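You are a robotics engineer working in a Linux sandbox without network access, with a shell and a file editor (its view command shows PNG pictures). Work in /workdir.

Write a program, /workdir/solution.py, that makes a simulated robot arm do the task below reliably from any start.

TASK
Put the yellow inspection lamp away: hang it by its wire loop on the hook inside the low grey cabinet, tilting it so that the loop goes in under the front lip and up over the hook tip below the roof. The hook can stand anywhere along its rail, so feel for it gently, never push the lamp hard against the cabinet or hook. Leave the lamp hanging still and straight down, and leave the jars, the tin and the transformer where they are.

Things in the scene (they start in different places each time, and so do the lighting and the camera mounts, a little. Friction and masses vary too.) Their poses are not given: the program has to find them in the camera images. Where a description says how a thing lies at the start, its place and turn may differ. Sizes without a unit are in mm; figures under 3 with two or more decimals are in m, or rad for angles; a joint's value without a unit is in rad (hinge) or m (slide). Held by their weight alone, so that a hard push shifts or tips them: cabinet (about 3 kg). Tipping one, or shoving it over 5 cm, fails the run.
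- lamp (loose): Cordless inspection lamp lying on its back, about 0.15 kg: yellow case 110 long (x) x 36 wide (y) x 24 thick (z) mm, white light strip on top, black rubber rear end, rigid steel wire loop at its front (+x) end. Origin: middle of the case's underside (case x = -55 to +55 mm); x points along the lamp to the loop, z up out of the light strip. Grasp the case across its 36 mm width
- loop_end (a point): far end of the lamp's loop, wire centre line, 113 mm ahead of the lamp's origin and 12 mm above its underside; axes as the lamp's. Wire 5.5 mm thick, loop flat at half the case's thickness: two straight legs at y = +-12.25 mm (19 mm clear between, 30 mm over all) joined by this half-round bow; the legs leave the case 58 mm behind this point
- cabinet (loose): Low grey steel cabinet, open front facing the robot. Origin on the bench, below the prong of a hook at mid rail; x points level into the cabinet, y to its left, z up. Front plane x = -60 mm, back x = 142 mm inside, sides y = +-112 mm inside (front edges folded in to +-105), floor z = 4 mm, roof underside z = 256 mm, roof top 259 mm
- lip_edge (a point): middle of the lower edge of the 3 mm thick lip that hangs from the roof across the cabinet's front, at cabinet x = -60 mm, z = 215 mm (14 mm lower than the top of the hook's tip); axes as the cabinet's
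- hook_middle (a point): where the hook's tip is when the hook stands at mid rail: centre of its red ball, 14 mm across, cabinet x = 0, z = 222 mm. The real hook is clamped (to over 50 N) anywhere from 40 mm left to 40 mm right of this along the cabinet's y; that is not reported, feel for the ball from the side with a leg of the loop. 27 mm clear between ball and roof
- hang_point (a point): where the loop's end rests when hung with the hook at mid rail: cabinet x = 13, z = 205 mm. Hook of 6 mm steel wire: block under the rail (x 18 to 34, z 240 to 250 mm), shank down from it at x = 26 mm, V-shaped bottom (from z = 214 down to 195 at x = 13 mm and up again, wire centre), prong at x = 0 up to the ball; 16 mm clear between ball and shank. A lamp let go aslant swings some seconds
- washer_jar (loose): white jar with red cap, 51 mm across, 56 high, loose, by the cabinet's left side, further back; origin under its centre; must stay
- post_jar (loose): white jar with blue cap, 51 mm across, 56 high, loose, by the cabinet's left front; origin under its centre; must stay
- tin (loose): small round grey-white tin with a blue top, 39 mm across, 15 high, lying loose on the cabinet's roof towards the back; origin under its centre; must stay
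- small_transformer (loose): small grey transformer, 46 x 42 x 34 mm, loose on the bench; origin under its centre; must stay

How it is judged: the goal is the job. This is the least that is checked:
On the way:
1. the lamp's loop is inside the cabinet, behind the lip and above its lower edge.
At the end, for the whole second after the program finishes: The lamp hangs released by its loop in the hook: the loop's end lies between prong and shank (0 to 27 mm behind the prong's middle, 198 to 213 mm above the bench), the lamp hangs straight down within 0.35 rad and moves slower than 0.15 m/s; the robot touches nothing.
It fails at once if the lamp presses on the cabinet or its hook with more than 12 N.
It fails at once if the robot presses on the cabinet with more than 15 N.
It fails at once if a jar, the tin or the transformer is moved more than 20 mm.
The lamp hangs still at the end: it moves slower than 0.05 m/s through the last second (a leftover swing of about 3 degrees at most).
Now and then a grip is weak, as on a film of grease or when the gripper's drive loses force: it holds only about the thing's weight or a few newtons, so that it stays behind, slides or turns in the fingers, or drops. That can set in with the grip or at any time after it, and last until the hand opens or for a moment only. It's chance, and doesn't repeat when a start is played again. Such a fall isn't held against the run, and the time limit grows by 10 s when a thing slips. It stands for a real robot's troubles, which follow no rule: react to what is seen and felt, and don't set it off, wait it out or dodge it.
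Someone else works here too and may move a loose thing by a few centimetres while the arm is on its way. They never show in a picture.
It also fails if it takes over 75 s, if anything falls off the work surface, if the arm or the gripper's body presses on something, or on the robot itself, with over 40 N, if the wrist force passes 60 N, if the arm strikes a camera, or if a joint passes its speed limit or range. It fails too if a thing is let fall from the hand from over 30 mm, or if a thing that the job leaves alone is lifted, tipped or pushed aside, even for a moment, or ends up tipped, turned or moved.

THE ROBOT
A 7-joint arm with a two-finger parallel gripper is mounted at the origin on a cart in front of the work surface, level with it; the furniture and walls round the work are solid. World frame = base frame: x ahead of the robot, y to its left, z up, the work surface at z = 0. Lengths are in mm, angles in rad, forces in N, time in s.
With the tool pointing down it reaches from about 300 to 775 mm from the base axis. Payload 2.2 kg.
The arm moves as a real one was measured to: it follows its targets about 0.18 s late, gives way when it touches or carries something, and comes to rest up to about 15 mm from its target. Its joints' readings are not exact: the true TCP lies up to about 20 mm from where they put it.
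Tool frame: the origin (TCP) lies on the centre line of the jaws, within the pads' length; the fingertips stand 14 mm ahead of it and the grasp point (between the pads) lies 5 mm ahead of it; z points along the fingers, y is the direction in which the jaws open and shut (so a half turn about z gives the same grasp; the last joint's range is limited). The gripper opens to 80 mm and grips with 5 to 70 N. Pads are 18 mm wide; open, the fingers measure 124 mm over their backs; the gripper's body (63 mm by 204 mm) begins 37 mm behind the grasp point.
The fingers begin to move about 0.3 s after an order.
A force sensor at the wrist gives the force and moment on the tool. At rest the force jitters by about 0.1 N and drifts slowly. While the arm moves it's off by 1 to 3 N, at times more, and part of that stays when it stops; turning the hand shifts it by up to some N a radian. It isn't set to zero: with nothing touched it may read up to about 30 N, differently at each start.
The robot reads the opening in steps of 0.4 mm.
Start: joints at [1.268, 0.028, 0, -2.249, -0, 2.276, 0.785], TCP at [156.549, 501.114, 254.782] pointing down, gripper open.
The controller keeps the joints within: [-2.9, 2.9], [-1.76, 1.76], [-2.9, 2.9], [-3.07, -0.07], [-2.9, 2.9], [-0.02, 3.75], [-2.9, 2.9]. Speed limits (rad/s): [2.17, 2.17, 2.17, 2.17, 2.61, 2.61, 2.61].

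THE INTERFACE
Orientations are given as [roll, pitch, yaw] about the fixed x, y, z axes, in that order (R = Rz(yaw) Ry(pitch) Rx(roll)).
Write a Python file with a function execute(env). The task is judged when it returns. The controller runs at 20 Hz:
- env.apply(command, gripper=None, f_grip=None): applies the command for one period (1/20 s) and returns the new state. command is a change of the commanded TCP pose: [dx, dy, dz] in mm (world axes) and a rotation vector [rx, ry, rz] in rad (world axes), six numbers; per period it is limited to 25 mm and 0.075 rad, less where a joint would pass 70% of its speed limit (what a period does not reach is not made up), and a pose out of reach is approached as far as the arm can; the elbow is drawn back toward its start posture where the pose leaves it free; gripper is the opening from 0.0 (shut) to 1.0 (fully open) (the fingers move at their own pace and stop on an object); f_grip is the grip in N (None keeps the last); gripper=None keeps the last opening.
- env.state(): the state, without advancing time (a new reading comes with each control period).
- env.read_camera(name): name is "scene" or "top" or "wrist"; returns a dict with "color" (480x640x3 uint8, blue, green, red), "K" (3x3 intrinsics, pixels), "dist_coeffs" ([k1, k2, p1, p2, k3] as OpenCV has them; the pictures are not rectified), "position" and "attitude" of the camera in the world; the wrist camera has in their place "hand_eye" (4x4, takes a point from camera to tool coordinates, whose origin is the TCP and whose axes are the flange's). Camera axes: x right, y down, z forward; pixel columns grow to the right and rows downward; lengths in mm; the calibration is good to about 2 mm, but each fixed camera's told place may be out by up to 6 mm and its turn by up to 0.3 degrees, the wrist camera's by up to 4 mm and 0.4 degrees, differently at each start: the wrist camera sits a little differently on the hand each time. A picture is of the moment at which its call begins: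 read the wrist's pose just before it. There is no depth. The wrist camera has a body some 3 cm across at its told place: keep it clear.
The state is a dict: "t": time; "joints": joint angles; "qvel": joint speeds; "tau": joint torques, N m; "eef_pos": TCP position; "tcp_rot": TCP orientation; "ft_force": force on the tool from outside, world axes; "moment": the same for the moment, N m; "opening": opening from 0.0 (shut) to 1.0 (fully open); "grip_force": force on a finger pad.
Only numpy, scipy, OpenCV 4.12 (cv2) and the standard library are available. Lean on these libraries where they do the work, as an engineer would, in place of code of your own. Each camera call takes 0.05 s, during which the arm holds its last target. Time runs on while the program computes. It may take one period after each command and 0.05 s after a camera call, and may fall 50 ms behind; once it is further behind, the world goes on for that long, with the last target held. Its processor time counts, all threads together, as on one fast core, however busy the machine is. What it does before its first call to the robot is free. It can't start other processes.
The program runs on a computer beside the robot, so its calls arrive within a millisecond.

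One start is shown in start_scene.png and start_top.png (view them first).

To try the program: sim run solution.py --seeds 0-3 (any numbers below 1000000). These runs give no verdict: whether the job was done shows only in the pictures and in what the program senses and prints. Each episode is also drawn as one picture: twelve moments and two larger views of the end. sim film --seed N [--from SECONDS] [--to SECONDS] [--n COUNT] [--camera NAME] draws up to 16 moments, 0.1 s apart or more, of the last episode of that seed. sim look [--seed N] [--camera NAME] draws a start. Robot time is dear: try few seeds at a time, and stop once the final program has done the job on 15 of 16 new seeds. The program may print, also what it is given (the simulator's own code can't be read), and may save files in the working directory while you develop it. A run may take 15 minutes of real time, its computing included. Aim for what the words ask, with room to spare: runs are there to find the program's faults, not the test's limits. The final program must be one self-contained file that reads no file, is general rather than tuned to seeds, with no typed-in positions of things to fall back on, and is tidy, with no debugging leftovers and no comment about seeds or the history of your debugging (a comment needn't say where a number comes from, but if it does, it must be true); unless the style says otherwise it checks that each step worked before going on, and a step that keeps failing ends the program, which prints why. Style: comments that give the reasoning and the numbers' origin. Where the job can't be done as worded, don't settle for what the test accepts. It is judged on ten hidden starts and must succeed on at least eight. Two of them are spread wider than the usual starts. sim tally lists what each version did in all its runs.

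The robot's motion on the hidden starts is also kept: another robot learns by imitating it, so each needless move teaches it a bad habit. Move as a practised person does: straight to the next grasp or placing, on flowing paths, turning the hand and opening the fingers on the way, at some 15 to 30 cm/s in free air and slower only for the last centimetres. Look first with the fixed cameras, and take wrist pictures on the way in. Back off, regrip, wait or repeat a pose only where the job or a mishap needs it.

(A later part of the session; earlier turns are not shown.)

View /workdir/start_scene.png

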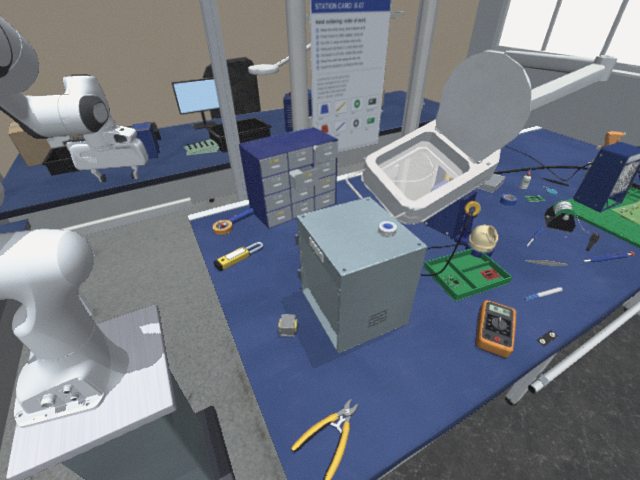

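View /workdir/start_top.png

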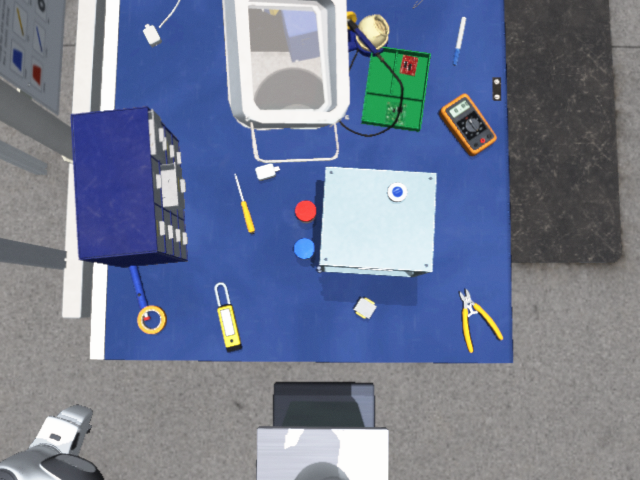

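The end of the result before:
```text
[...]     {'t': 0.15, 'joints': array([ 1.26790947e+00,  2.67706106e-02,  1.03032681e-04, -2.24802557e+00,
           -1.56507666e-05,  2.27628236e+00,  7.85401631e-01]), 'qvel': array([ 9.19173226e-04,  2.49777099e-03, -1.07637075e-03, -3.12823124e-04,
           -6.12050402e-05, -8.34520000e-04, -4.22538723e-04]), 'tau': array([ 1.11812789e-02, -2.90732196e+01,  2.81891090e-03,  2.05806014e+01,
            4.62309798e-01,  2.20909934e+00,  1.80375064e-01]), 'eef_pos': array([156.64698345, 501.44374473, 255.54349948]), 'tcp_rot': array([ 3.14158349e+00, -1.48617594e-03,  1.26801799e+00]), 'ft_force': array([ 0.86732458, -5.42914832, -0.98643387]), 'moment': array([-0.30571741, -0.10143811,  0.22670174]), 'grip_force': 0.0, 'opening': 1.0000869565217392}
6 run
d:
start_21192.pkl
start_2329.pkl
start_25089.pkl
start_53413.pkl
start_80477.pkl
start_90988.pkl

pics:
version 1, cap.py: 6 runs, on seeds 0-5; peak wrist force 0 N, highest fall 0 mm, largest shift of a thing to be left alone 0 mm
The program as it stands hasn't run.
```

```bash
cd /workdir; i=0; for k in 90988 21192 2329 25089 53413 80477; do mv d/start_$k.pkl d/s$i.pkl; i=$((i+1)); done
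cat > v.py <<'E'
import pickle,cv2,numpy as np
O=[pickle.load(open(f'd/s{i}.pkl','rb')) for i in range(6)]
def grid(L): return np.vstack([np.hstack(L[:3]),np.hstack(L[3:])])
cv2.imwrite('a.png',grid([cv2.resize(o['top']['color'][120:380,170:490],None,fx=2,fy=2,interpolation=cv2.INTER_CUBIC) for o in O]))
cv2.imwrite('b.png',grid([cv2.resize(o['scene']['color'][150:410,160:480],None,fx=2,fy=2,interpolation=cv2.INTER_CUBIC) for o in O]))
cv2.imwrite('c.png',O[0]['wrist']['color'])
E
python3 v.py
```

View /workdir/a.png

View /workdir/b.png

View /workdir/c.png

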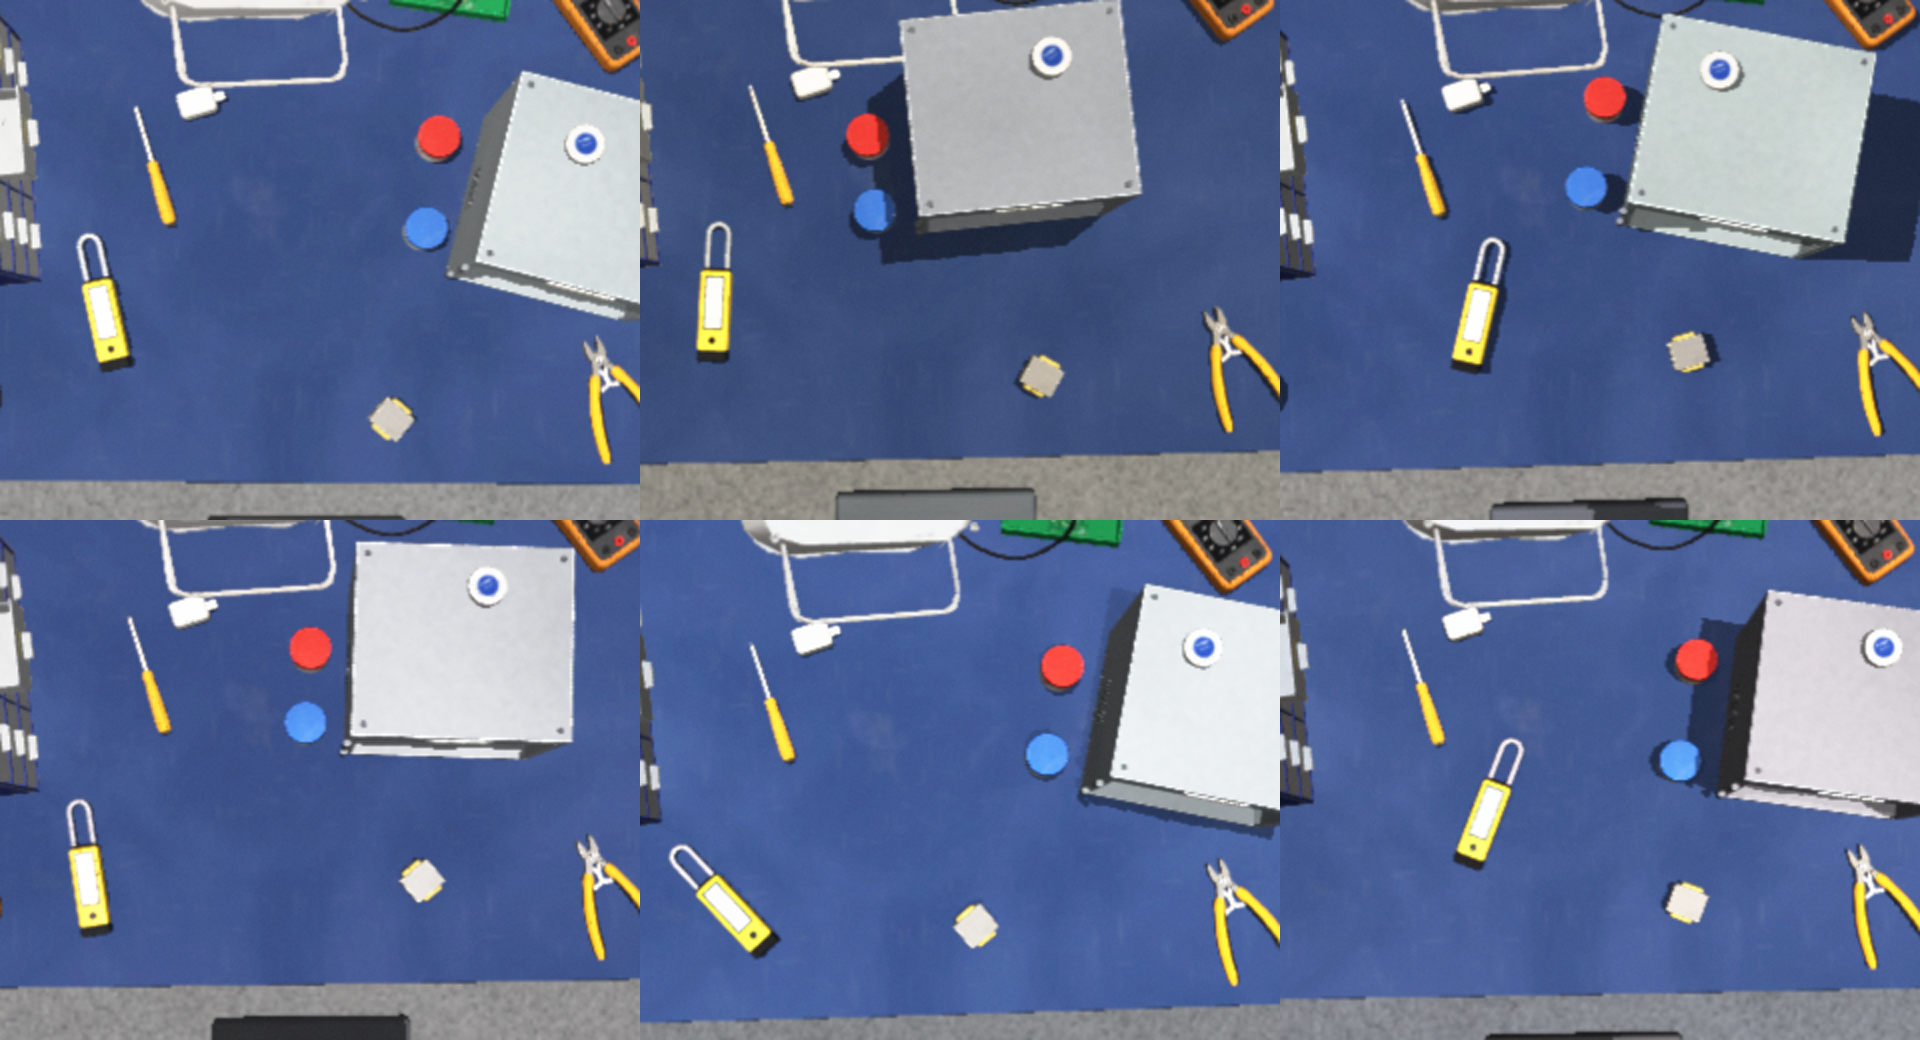

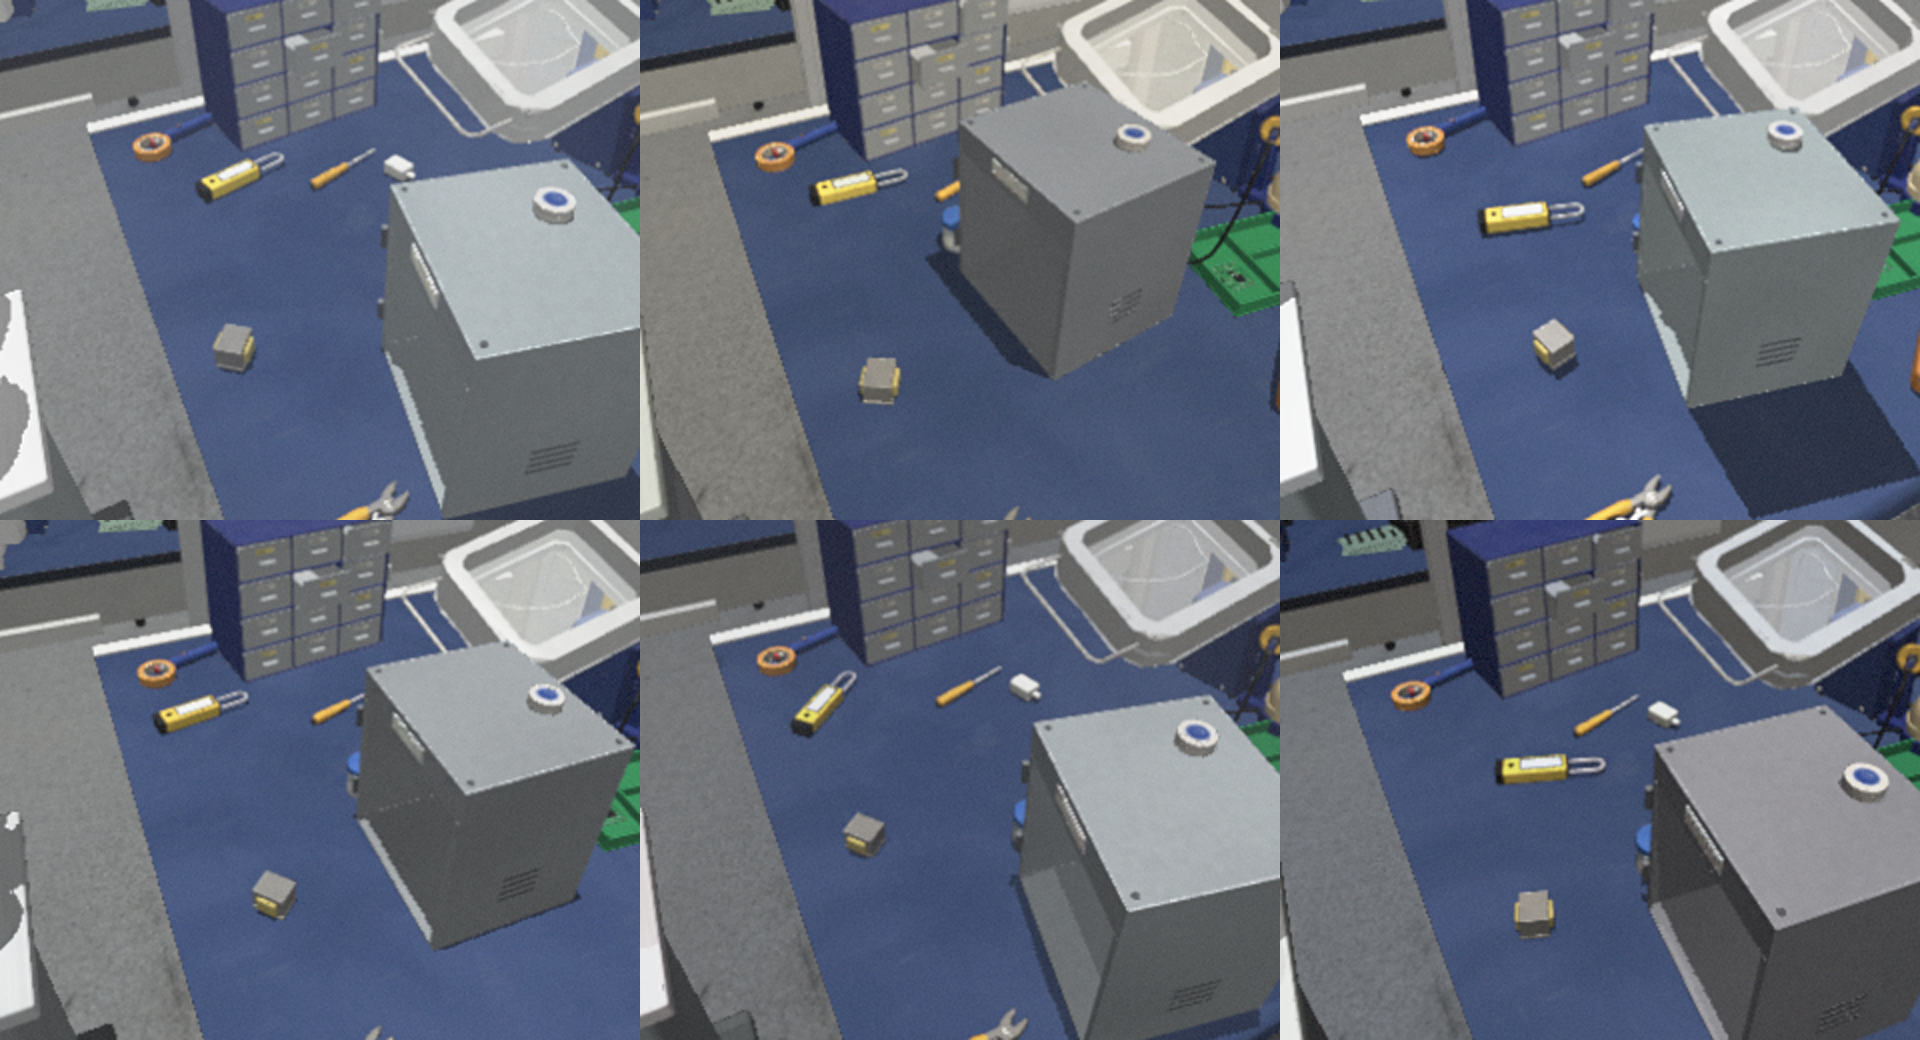

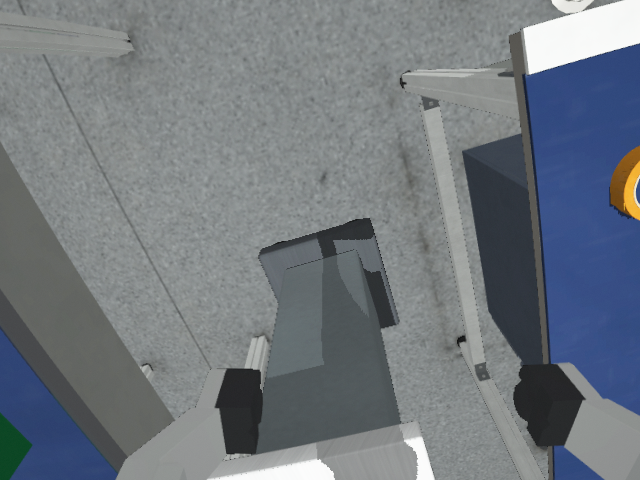

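```bash
cd /workdir; cat > kin.py <<'E'
import numpy as np, pickle, cv2
from scipy.spatial.transform import Rotation as Ro
from scipy.optimize import least_squares
DH=[(0,333,0),(0,0,-np.pi/2),(0,316,np.pi/2),(82.5,0,np.pi/2),(-82.5,384,-np.pi/2),(0,0,np.pi/2),(88,0,np.pi/2)]
def fk(q,al=False):
    T=np.eye(4);L=[]
    for (a,d,p),t in zip(DH,q):
        c,s,ca,sa=np.cos(t),np.sin(t),np.cos(p),np.sin(p)
        T=T@np.array([[c,-s,0,a],[s*ca,c*ca,-sa,-d*sa],[s*sa,c*sa,ca,d*ca],[0,0,0,1]]);L.append(T)
    E=np.eye(4);E[:3,:3]=Ro.from_euler('z',-np.pi/4).as_matrix();E[2,3]=107+98.4
    return (T@E,L) if al else T@E
q0=np.array([1.268,0.028,0,-2.249,0,2.276,0.785])
def ik(p,R,qi):
    def f(q):
        T=fk(q);return np.r_[T[:3,3]-p,300*Ro.from_matrix(T[:3,:3]@R.T).as_rotvec(),0.3*(q-q0)*[0,0,1,0,0,0,0]]
    return least_squares(f,qi).x
def back(c,uv,z):
    n=cv2.undistortPoints(np.float64(uv).reshape(-1,1,2),np.array(c['K']),np.array(c['dist_coeffs'])).reshape(-1,2)
    d=np.c_[n,np.ones(len(n))]@Ro.from_euler('xyz',c['attitude']).as_matrix().T
    p=np.array(c['position']);return p+d*((z-p[2])/d[:,2:])
if __name__=='__main__':
    np.set_printoptions(precision=2,suppress=True,linewidth=150)
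    print(fk(q0))
    O=[pickle.load(open(f'd/s{i}.pkl','rb')) for i in range(6)]
    for i,(c,l,t) in enumerate([((476,260),(105,320),(391,419)),((920,215),(714,310),(1042,376)),((1630,200),(1475,323),(1689,352)),((351,735),(88,885),(422,880)),((1110,777),(733,912),(976,926)),((1746,780),(1483,822),(1687,902))]):
        f=lambda p:[(p[0]%640)/2+170,(p[1]%520)/2+120]
        print(i,back(O[i]['top'],f(c),259),back(O[i]['top'],f(l),24),back(O[i]['top'],f(t),34))
    print(back(O[0]['top'],[320,361],0))
    for r in (440,480,520,580):
      for z in (75,130):
        for ph in (30,40,50,60):
            R=Ro.from_euler('y',np.radians(ph-90)).as_matrix()@np.diag([1,-1,-1])
            q=ik([r,0,z],R,np.r_[0,q0[1:]]);print(r,z,ph,q,fk(q,1)[1][5][:3,3])
E
python3 kin.py
```

```text
[[  0.3    0.95  -0.   156.49]
 [  0.95  -0.3   -0.   500.93]
 [ -0.    -0.    -1.   254.65]
 [  0.     0.     0.     1.  ]]
0 [[ 569.81 -163.66  259.  ]] [[511.11 253.71  24.  ]] [[392.94 -93.78  34.  ]]
1 [[585.17  19.72 259.  ]] [[493.17 274.06  24.  ]] [[ 406.19 -121.72   34.  ]]
2 [[615.06 -50.03 259.  ]] [[494.4  136.95  24.  ]] [[ 450.97 -125.83   34.  ]]
3 [[597.26 -50.51 259.  ]] [[436.37 266.68  24.  ]] [[ 437.88 -144.27   34.  ]]
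4 [[ 570.64 -177.41  259.  ]] [[437.99 248.64  24.  ]] [[412.23 -43.49  34.  ]]
5 [[ 553.85 -171.82  259.  ]] [[525.17 121.51  24.  ]] [[ 421.87 -127.54   34.  ]]
[[313.58  15.42   0.  ]]
440 75 30 [-0.    0.82 -0.   -2.71 -0.    4.58  0.79] [218.12  -0.   101.49]
440 75 40 [ 0.    0.66  0.   -2.77  0.    4.31  0.79] [226.09  -0.   139.62]
440 75 50 [ 0.    0.51  0.   -2.81 -0.    4.02  0.79] [240.56  -0.   175.78]
440 75 60 [ 0.    0.38 -0.   -2.8  -0.    3.7   0.79] [261.09  -0.   208.88]
440 130 30 [ 0.    0.6  -0.   -2.83  0.    4.47  0.79] [218.12  -0.   156.49]
440 130 40 [ 0.    0.43  0.   -2.88 -0.    4.17  0.79] [226.09  -0.   194.62]
440 130 50 [ 0.    0.27  0.   -2.89  0.    3.85  0.79] [240.56   0.   230.78]
440 130 60 [ 0.    0.15  0.   -2.86 -0.    3.53  0.79] [261.09  -0.   263.88]
480 75 30 [ 0.    0.8   0.   -2.62  0.    4.47  0.79] [258.12  -0.   101.49]
480 75 40 [ 0.    0.66 -0.   -2.68  0.    4.21  0.79] [266.09  -0.   139.62]
480 75 50 [ 0.    0.52  0.   -2.7  -0.    3.92  0.79] [280.56  -0.   175.78]
480 75 60 [ 0.    0.41 -0.   -2.69 -0.    3.62  0.79] [301.09  -0.   208.88]
480 130 30 [ 0.    0.59 -0.   -2.73  0.    4.37  0.79] [258.12  -0.   156.49]
480 130 40 [ 0.    0.44 -0.   -2.77  0.    4.08  0.79] [266.09  -0.   194.62]
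480 130 50 [ 0.    0.31  0.   -2.77 -0.    3.78  0.79] [280.56  -0.   230.78]
480 130 60 [ 0.    0.21 -0.   -2.74 -0.    3.47  0.79] [301.09  -0.   263.88]
520 75 30 [ 0.    0.8  -0.   -2.52  0.    4.36  0.79] [298.12  -0.   101.49]
520 75 40 [ 0.    0.67 -0.   -2.57 -0.    4.11  0.79] [306.09  -0.   139.62]
520 75 50 [ 0.    0.55  0.   -2.58 -0.    3.83  0.79] [320.56  -0.   175.78]
520 75 60 [-0.    0.46 -0.   -2.57 -0.    3.55  0.79] [341.09  -0.   208.88]
520 130 30 [ 0.    0.61  0.   -2.62  0.    4.27  0.79] [298.12  -0.   156.49]
520 130 40 [ 0.    0.47  0.   -2.65  0.    4.    0.79] [306.09  -0.   194.62]
520 130 50 [ 0.    0.36  0.   -2.65 -0.    3.71  0.79] [320.56  -0.   230.78]
520 130 60 [-0.    0.27 -0.   -2.61 -0.    3.41  0.79] [341.09  -0.   263.88]
580 75 30 [ 0.    0.82 -0.   -2.35  0.    4.22  0.79] [358.12  -0.   101.49]
580 75 40 [-0.    0.71  0.   -2.39 -0.    3.97  0.79] [366.09  -0.   139.62]
580 75 50 [ 0.    0.61  0.   -2.4  -0.    3.71  0.79] [380.56  -0.   175.78]
580 75 60 [-0.    0.53  0.   -2.37 -0.    3.43  0.79] [401.09  -0.   208.88]
580 130 30 [ 0.    0.65 -0.   -2.44 -0.    4.14  0.79] [358.12  -0.   156.49]
580 130 40 [ 0.    0.53 -0.   -2.47 -0.    3.88  0.79] [366.09  -0.   194.62]
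580 130 50 [ 0.    0.44  0.   -2.46 -0.    3.6   0.79] [380.56  -0.   230.78]
580 130 60 [ 0.    0.38 -0.   -2.42  0.    3.32  0.79] [401.09   0.   263.88]
```

```bash
cd /workdir; for s in $(seq 6 25); do sim look --seed $s --camera top; done | tail -2; ls pics | head -3
python3 - <<'E'
import cv2,glob,numpy as np,re
F=sorted(glob.glob('pics/*'),key=lambda f:int(re.findall(r'\d+',f)[0]))
L=[cv2.imread(f)[90:390,150:550] for f in F][:20]
cv2.imwrite('a.png',np.vstack([np.hstack(L[i:i+5]) for i in range(0,20,5)]))
E
```

View /workdir/a.png

```text
picture: /workdir/pics/look_19.png
picture: /workdir/pics/look_20.png
look_1.png
look_10.png
look_11.png
```

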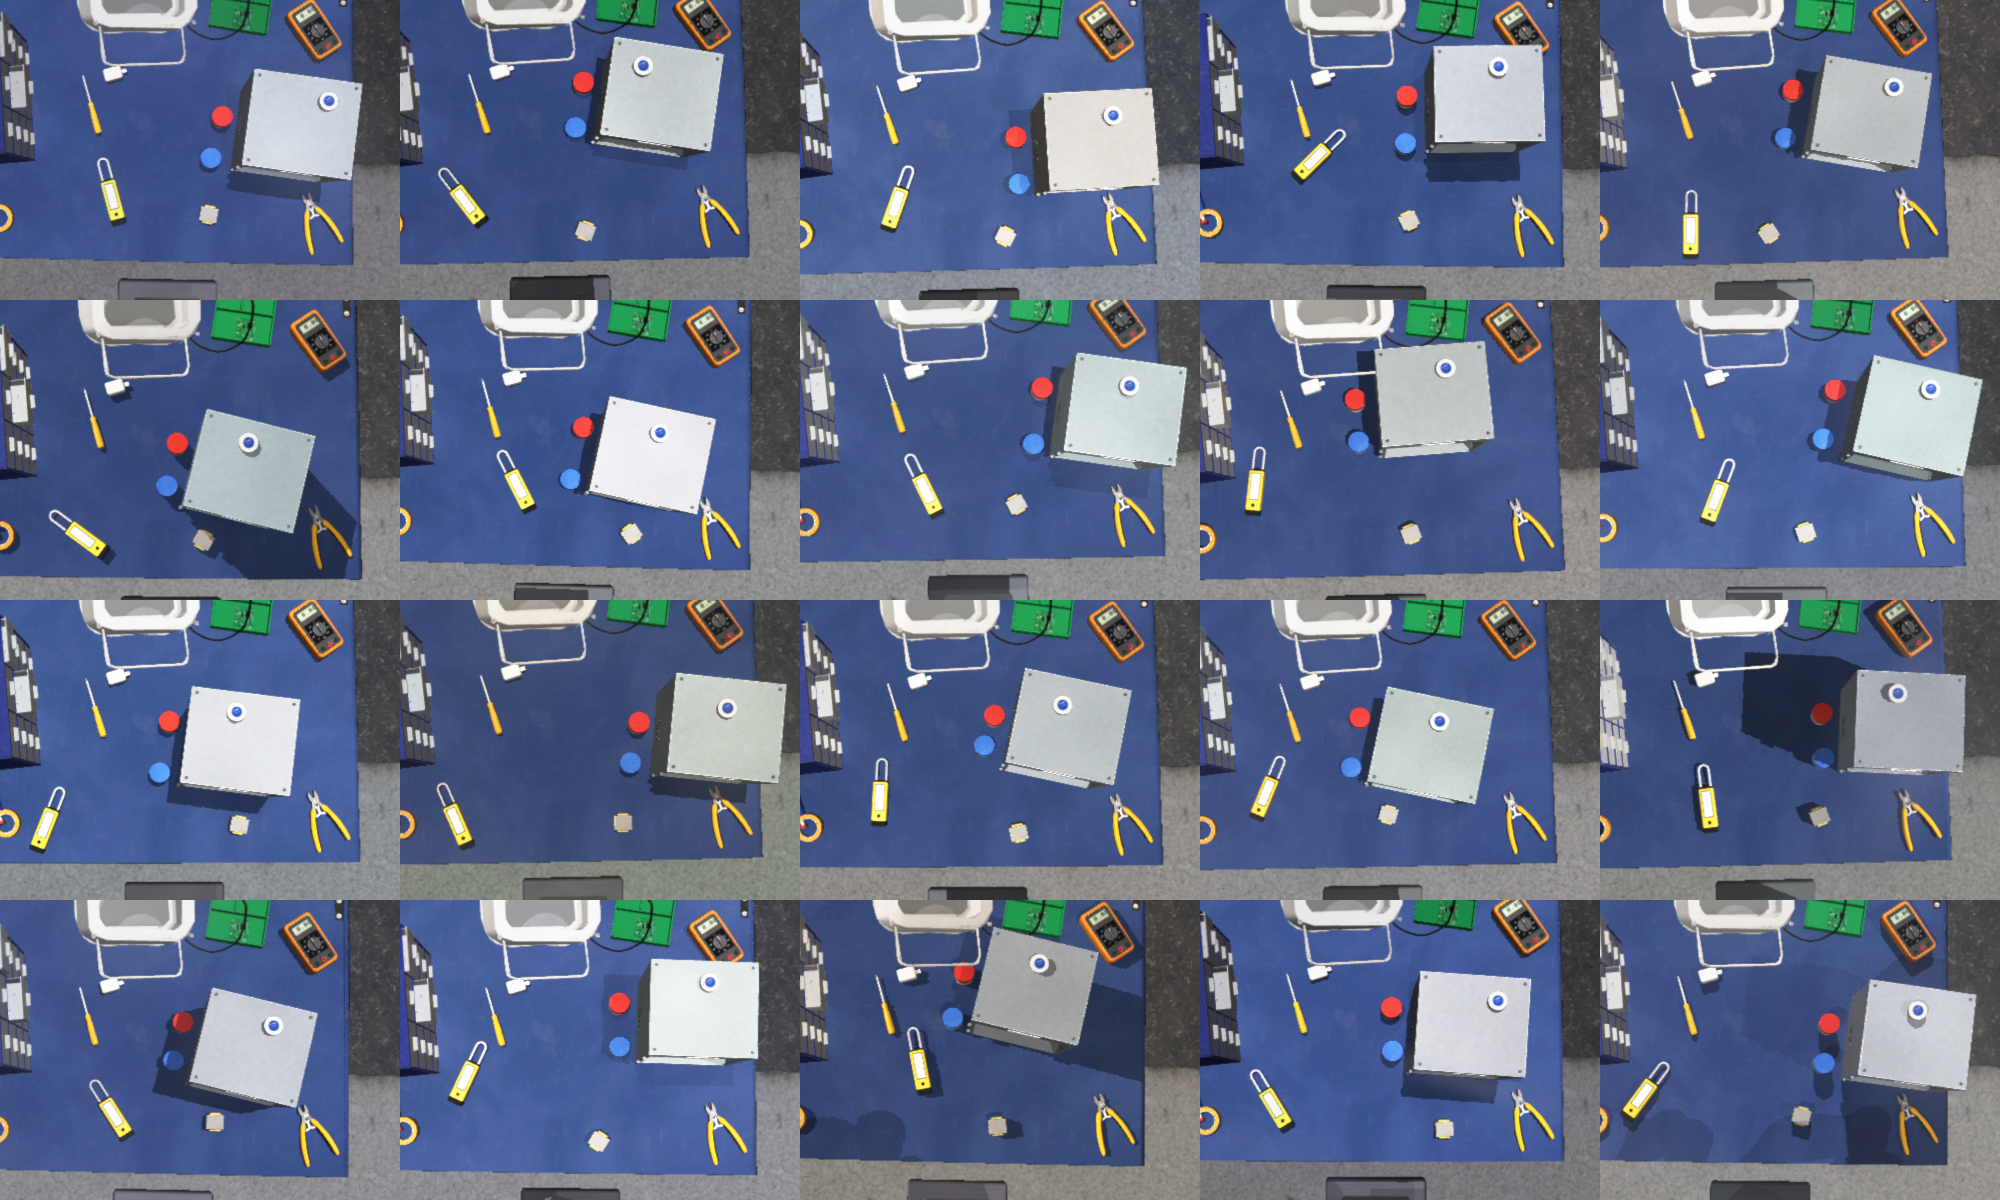

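```bash
cd /workdir; mkdir -p looks; mv pics/look_* looks/; cat > base.py <<'E'
import numpy as np, cv2
from scipy.spatial.transform import Rotation as Rot
from scipy.interpolate import CubicSpline, PchipInterpolator
cv2.setNumThreads(1)
def pose(p=(0,0,0),rpy=(0,0,0)):
    T=np.eye(4);T[:3,:3]=Rot.from_euler('xyz',rpy).as_matrix();T[:3,3]=p;return T
inv=np.linalg.inv
def xf(T,P): return np.asarray(P,float)@T[:3,:3].T+T[:3,3]
class View:
    def __init__(s,c,tool=None):
        s.img=c['color'];s.K=np.array(c['K'],float);s.dist=np.array(c['dist_coeffs'],float);s.tool=tool
        s.T=tool@np.array(c['hand_eye']) if 'hand_eye' in c else pose(c['position'],c['attitude'])
    def project(s,P):
        Q=xf(inv(s.T),P);n=Q[...,:2]/Q[...,2:]
        return n*(1+s.dist[0]*(n**2).sum(-1,keepdims=True))*s.K[0,0]+s.K[:2,2]
    def on_plane(s,uv,z):
        n=cv2.undistortPoints(np.float64(uv).reshape(-1,1,2),s.K,s.dist).reshape(-1,2)
        d=np.c_[n,np.ones(len(n))]@s.T[:3,:3].T
        return s.T[:3,3]+d*((z-s.T[2,3])/d[:,2:])
def find_lamp(v):
    hsv=cv2.cvtColor(v.img,cv2.COLOR_BGR2HSV)
    m=cv2.inRange(hsv,(21,80,70),(38,255,255));m=cv2.morphologyEx(m,cv2.MORPH_CLOSE,np.ones((3,3),np.uint8))
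    for c in cv2.findContours(m,cv2.RETR_EXTERNAL,cv2.CHAIN_APPROX_NONE)[0]:
        if len(c)<50: continue
        P=v.on_plane(c,24)[:,:2].astype(np.float32)
        ce,(a,b),an=cv2.minAreaRect(P);an=np.radians(an)
        if a<b:a,b,an=b,a,an+np.pi/2
        if 85<a<120 and 26<b<48:
            if np.cos(an)<0: an-=np.pi
            print('lamp',ce,a,b,an)
            return pose((*ce,0),(0,0,an))@pose((-4,0,0))
def find_cab(v):
    hsv=cv2.cvtColor(v.img,cv2.COLOR_BGR2HSV)
    g=np.arange(-250,251,3.)
    X,Y=np.meshgrid(np.arange(330,900,4.),np.arange(-480,300,4.),indexing='ij')
    uv=v.project(np.dstack([X,Y,X*0+259])).astype(np.float32)
    m=cv2.remap(cv2.inRange(hsv,(0,0,80),(180,60,255)),uv,None,0)
    b=cv2.blur(m.astype(np.float32),(56,56),borderType=cv2.BORDER_CONSTANT);i=np.unravel_index(b.argmax(),b.shape);c=(X[i],Y[i],0)
    g=np.arange(-170,171,2.);U,V=np.meshgrid(g,g,indexing='ij');best=(0,)
    for yaw in np.arange(-.6,.6,.015):
        T=pose(c,(0,0,yaw));r=cv2.remap(v.img[...,2],v.project(xf(T,np.dstack([U,V,U*0+259]))).astype(np.float32),None,1).astype(float)
        a=np.gradient(r[:,45:-45].mean(1));b=np.gradient(r[50:-50].mean(0))
        a=a[:-102]-a[102:];b=b[:-115]-b[115:]
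        if a.max()+b.max()>best[0]: best=(a.max()+b.max(),T@pose((g[a.argmax()]+60,g[b.argmax()]+115,0)),yaw)
    print('cab',best[1][:3,3],best[2]);return best[1]
E
cat > logw.py <<'E'

_execute=execute
def execute(env):
    import pickle,traceback
    L={'s':[],'c':[]}
    class W:
        def apply(s,c,gripper=None,f_grip=None):
            r=env.apply(c,gripper=gripper,f_grip=f_grip);L['s'].append(dict(r,cmd=np.array(c),g=gripper));return r
        def state(s): return env.state()
        def read_camera(s,n):
            st=env.state();c=env.read_camera(n);L['c'].append((n,st,c));return c
    globals()['LOG']=L
    try: _execute(W())
    except Exception: traceback.print_exc(file=__import__('sys').stdout)
    finally:
        k=int(L['c'][0][2]['position'][0]*1000)
        pickle.dump(L,open(f'/workdir/d/run_{k}.pkl','wb'));print('LOGKEY',k)
E
cat > run.sh <<'E'
#!/bin/bash
# usage: run.sh seeds files...
s=$1; shift; cat "$@" logw.py > dev.py
sim run dev.py --seeds $s | tee last.txt
awk '/^seed/{s=$2; sub(":","",s)} /LOGKEY/{system("mv d/run_"$2".pkl d/r"s".pkl")}' last.txt
E
chmod +x run.sh
cat > e1.py <<'E'
def execute(env):
    np.set_printoptions(precision=2,suppress=True,linewidth=150)
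    top=View(env.read_camera('top'));env.read_camera('scene');L=find_lamp(top);C=find_cab(top)
    def cur():
        s=env.state();return pose(s['eef_pos'],s['tcp_rot'])
    cmd=[cur()]
    def step(T,**k):
        s=env.apply(np.r_[T[:3,3]-cmd[0][:3,3],Rot.from_matrix(T[:3,:3]@cmd[0][:3,:3].T).as_rotvec()],**k);cmd[0]=T;return s
    def go(T,d,hold=10,pics=0):
        A=cmd[0];rv=Rot.from_matrix(T[:3,:3]@A[:3,:3].T).as_rotvec();n=int(d*20)
        for i in range(1,n+1):
            u=i/n;u=u*u*(3-2*u);B=np.eye(4);B[:3,3]=A[:3,3]+u*(T[:3,3]-A[:3,3]);B[:3,:3]=Rot.from_rotvec(u*rv).as_matrix()@A[:3,:3];step(B)
            if pics and i%pics==0: env.read_camera('wrist')
        for i in range(hold): s=step(T)
        c=cur();print(round(s['t'],2),'err',c[:3,3]-T[:3,3],np.degrees(Rot.from_matrix(c[:3,:3]@T[:3,:3].T).as_rotvec()),s['joints'],s['ft_force'],s['opening']*80,s['grip_force'])
        return View(env.read_camera('wrist'),c)
    G=pose((-42,0,13),(0,np.radians(23),0))@pose(rpy=(np.pi,0,np.pi))@pose((0,0,-5))
    v=go(L@pose((70,0,130))@G,3)
    L=find_lamp(v)
    go(L@pose((15,0,35))@G,1);e=pose((L@pose((15,0,35))@G)[:3,3]-cur()[:3,3])
    go(e@L@pose((0,0,3))@G,1)
    step(cmd[0],gripper=0,f_grip=60);go(cmd[0],.5,15)
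    go(L@pose((0,0,120))@G,1)
    def at(x,y,z,th): return C@pose((x,y,z),(0,-np.radians(th),0))@pose((-113,0,-12))@G
    go(at(-130,70,310,62),2.5);env.read_camera('top');env.read_camera('scene')
    go(at(-100,70,230,45),1.5)
    go(at(-90,70,195,28),1.5);env.read_camera('top');env.read_camera('scene')
    go(at(-90,70,195,40),1)
    go(at(-90,-20,195,40),4)
    go(at(-90,70,195,40),3)
    go(at(-20,30,185,40),2);env.read_camera('top');env.read_camera('scene')
E
./run.sh 5 base.py e1.py
cat > show.py <<'E'
import pickle,cv2,sys,numpy as np
L=pickle.load(open(f'd/r{sys.argv[1]}.pkl','rb'));nm=sys.argv[2]
t0,t1=(float(sys.argv[3]),float(sys.argv[4])) if len(sys.argv)>3 else (0,99)
I=[cv2.putText(c['color'].copy(),f"{i} {s['t']:.2f}",(5,20),0,.7,(0,0,255),2) for i,(n,s,c) in enumerate(L['c']) if n in nm and t0<=s['t']<=t1]
if len(I)>12: I=[I[i] for i in np.linspace(0,len(I)-1,12).astype(int)]
while len(I)%3:I.append(I[0]*0)
cv2.imwrite('a.png',np.vstack([np.hstack(I[i:i+3]) for i in range(0,len(I),3)]))
E
python3 show.py 5 wrist
```

View /workdir/a.png

```text
seed 5: ran (30.75 s, 0.15 s of it while the program computed)
  peaks (forces smoothed over 0.04 s; joint_speed as a share of its limit): {'wrist_N': 5.75, 'joint_speed': 0.68}
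  printed:
    lamp (528.5576171875, 121.48690795898438) 100.68816375732422 37.938026428222656 -0.38251408842582535
    cab [ 596.28 -291.31    0.  ] -0.14999999999999958
    3.75 err [-3.66  2.45  0.01] [ 0.01 -0.77 -1.34] [ 0.33  0.46 -0.2  -1.89  0.32  1.99 -2.  ] [ 1.22 -7.19 -1.04] 80.00695652173914 0.0
    lamp (539.49951171875, 116.28361511230469) 99.8611068725586 36.956092834472656 -0.3698114758164195
    5.3 err [3.01 2.68 0.3 ] [ 0.03  0.27 -0.8 ] [ 0.23  0.58 -0.04 -1.99  0.29  2.2  -2.  ] [ 1.64 -6.92 -0.88] 80.00695652173914 0.0
    6.85 err [3.24 2.25 2.42] [ 0.42  0.11 -0.12] [ 0.17  0.61  0.04 -2.04  0.27  2.29 -2.  ] [ 1.87 -6.95 -1.05] 80.00695652173914 0.01048143851221539
    8.2 err [3.4  1.86 2.68] [0.71 0.02 0.38] [ 0.14  0.61  0.06 -2.04  0.25  2.3  -2.  ] [ 1.23 -6.92 -1.47] 35.39478260869566 59.95460629463196
    9.75 err [ 6.06  3.45 -5.65] [ 1.03 -0.3   0.29] [ 0.12  0.39  0.08 -2.06  0.23  2.1  -1.95] [ 1.58 -6.95 -2.74] 35.39478260869566 59.95184540748596
    12.8 err [21.02 53.57 -7.7 ] [ 1.77 12.05 -2.63] [ 0.94 -0.08 -1.18 -2.83  0.39  3.28 -2.82] [-0.17 -6.63 -2.89] 35.39478260869566 59.952242374420166
    14.95 err [11.28 58.51  2.34] [ 0.27  9.2  -1.85] [ 1.74 -0.09 -2.14 -2.76 -0.38  3.02 -2.22] [ 0.17 -6.8  -2.7 ] 35.39478260869566 59.95225131511688
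    17.0 err [14.23 57.94 -0.51] [-0.09  9.12 -1.74] [ 1.47 -0.2  -1.84 -2.62 -0.44  2.56 -2.16] [ 0.72 -6.75 -2.32] 35.39478260869566 59.95234251022339
    18.65 err [16.19 56.67  4.37] [ 0.29  9.74 -1.86] [ 1.64 -0.31 -2.1  -2.63 -0.87  2.81 -1.86] [ 0.16 -6.82 -2.83] 35.39478260869566 59.95285212993622
    23.2 err [14.1  63.22  2.06] [ 0.96  9.68 -3.75] [ 1.37 -0.48 -2.03 -2.55 -1.02  2.7  -1.92] [ 0.34 -6.52 -3.06] 35.39478260869566 59.952356815338135
    26.75 err [20.17 54.62  1.48] [ 1.99  9.39 -1.97] [ 1.48 -0.49 -1.98 -2.58 -1.08  2.7  -1.74] [ 0.61 -6.67 -2.87] 35.39478260869566 59.952269196510315
    29.3 err [11.71 62.2   6.84] [ 1.43  9.17 -3.74] [ 1.61 -0.64 -2.08 -2.37 -1.11  2.57 -1.75] [ 0.32 -6.63 -2.84] 35.39478260869566 59.95225667953491
    LOGKEY 463936
seed 5 drawn, picture: /workdir/pics/film_7_5.png
1 run
```

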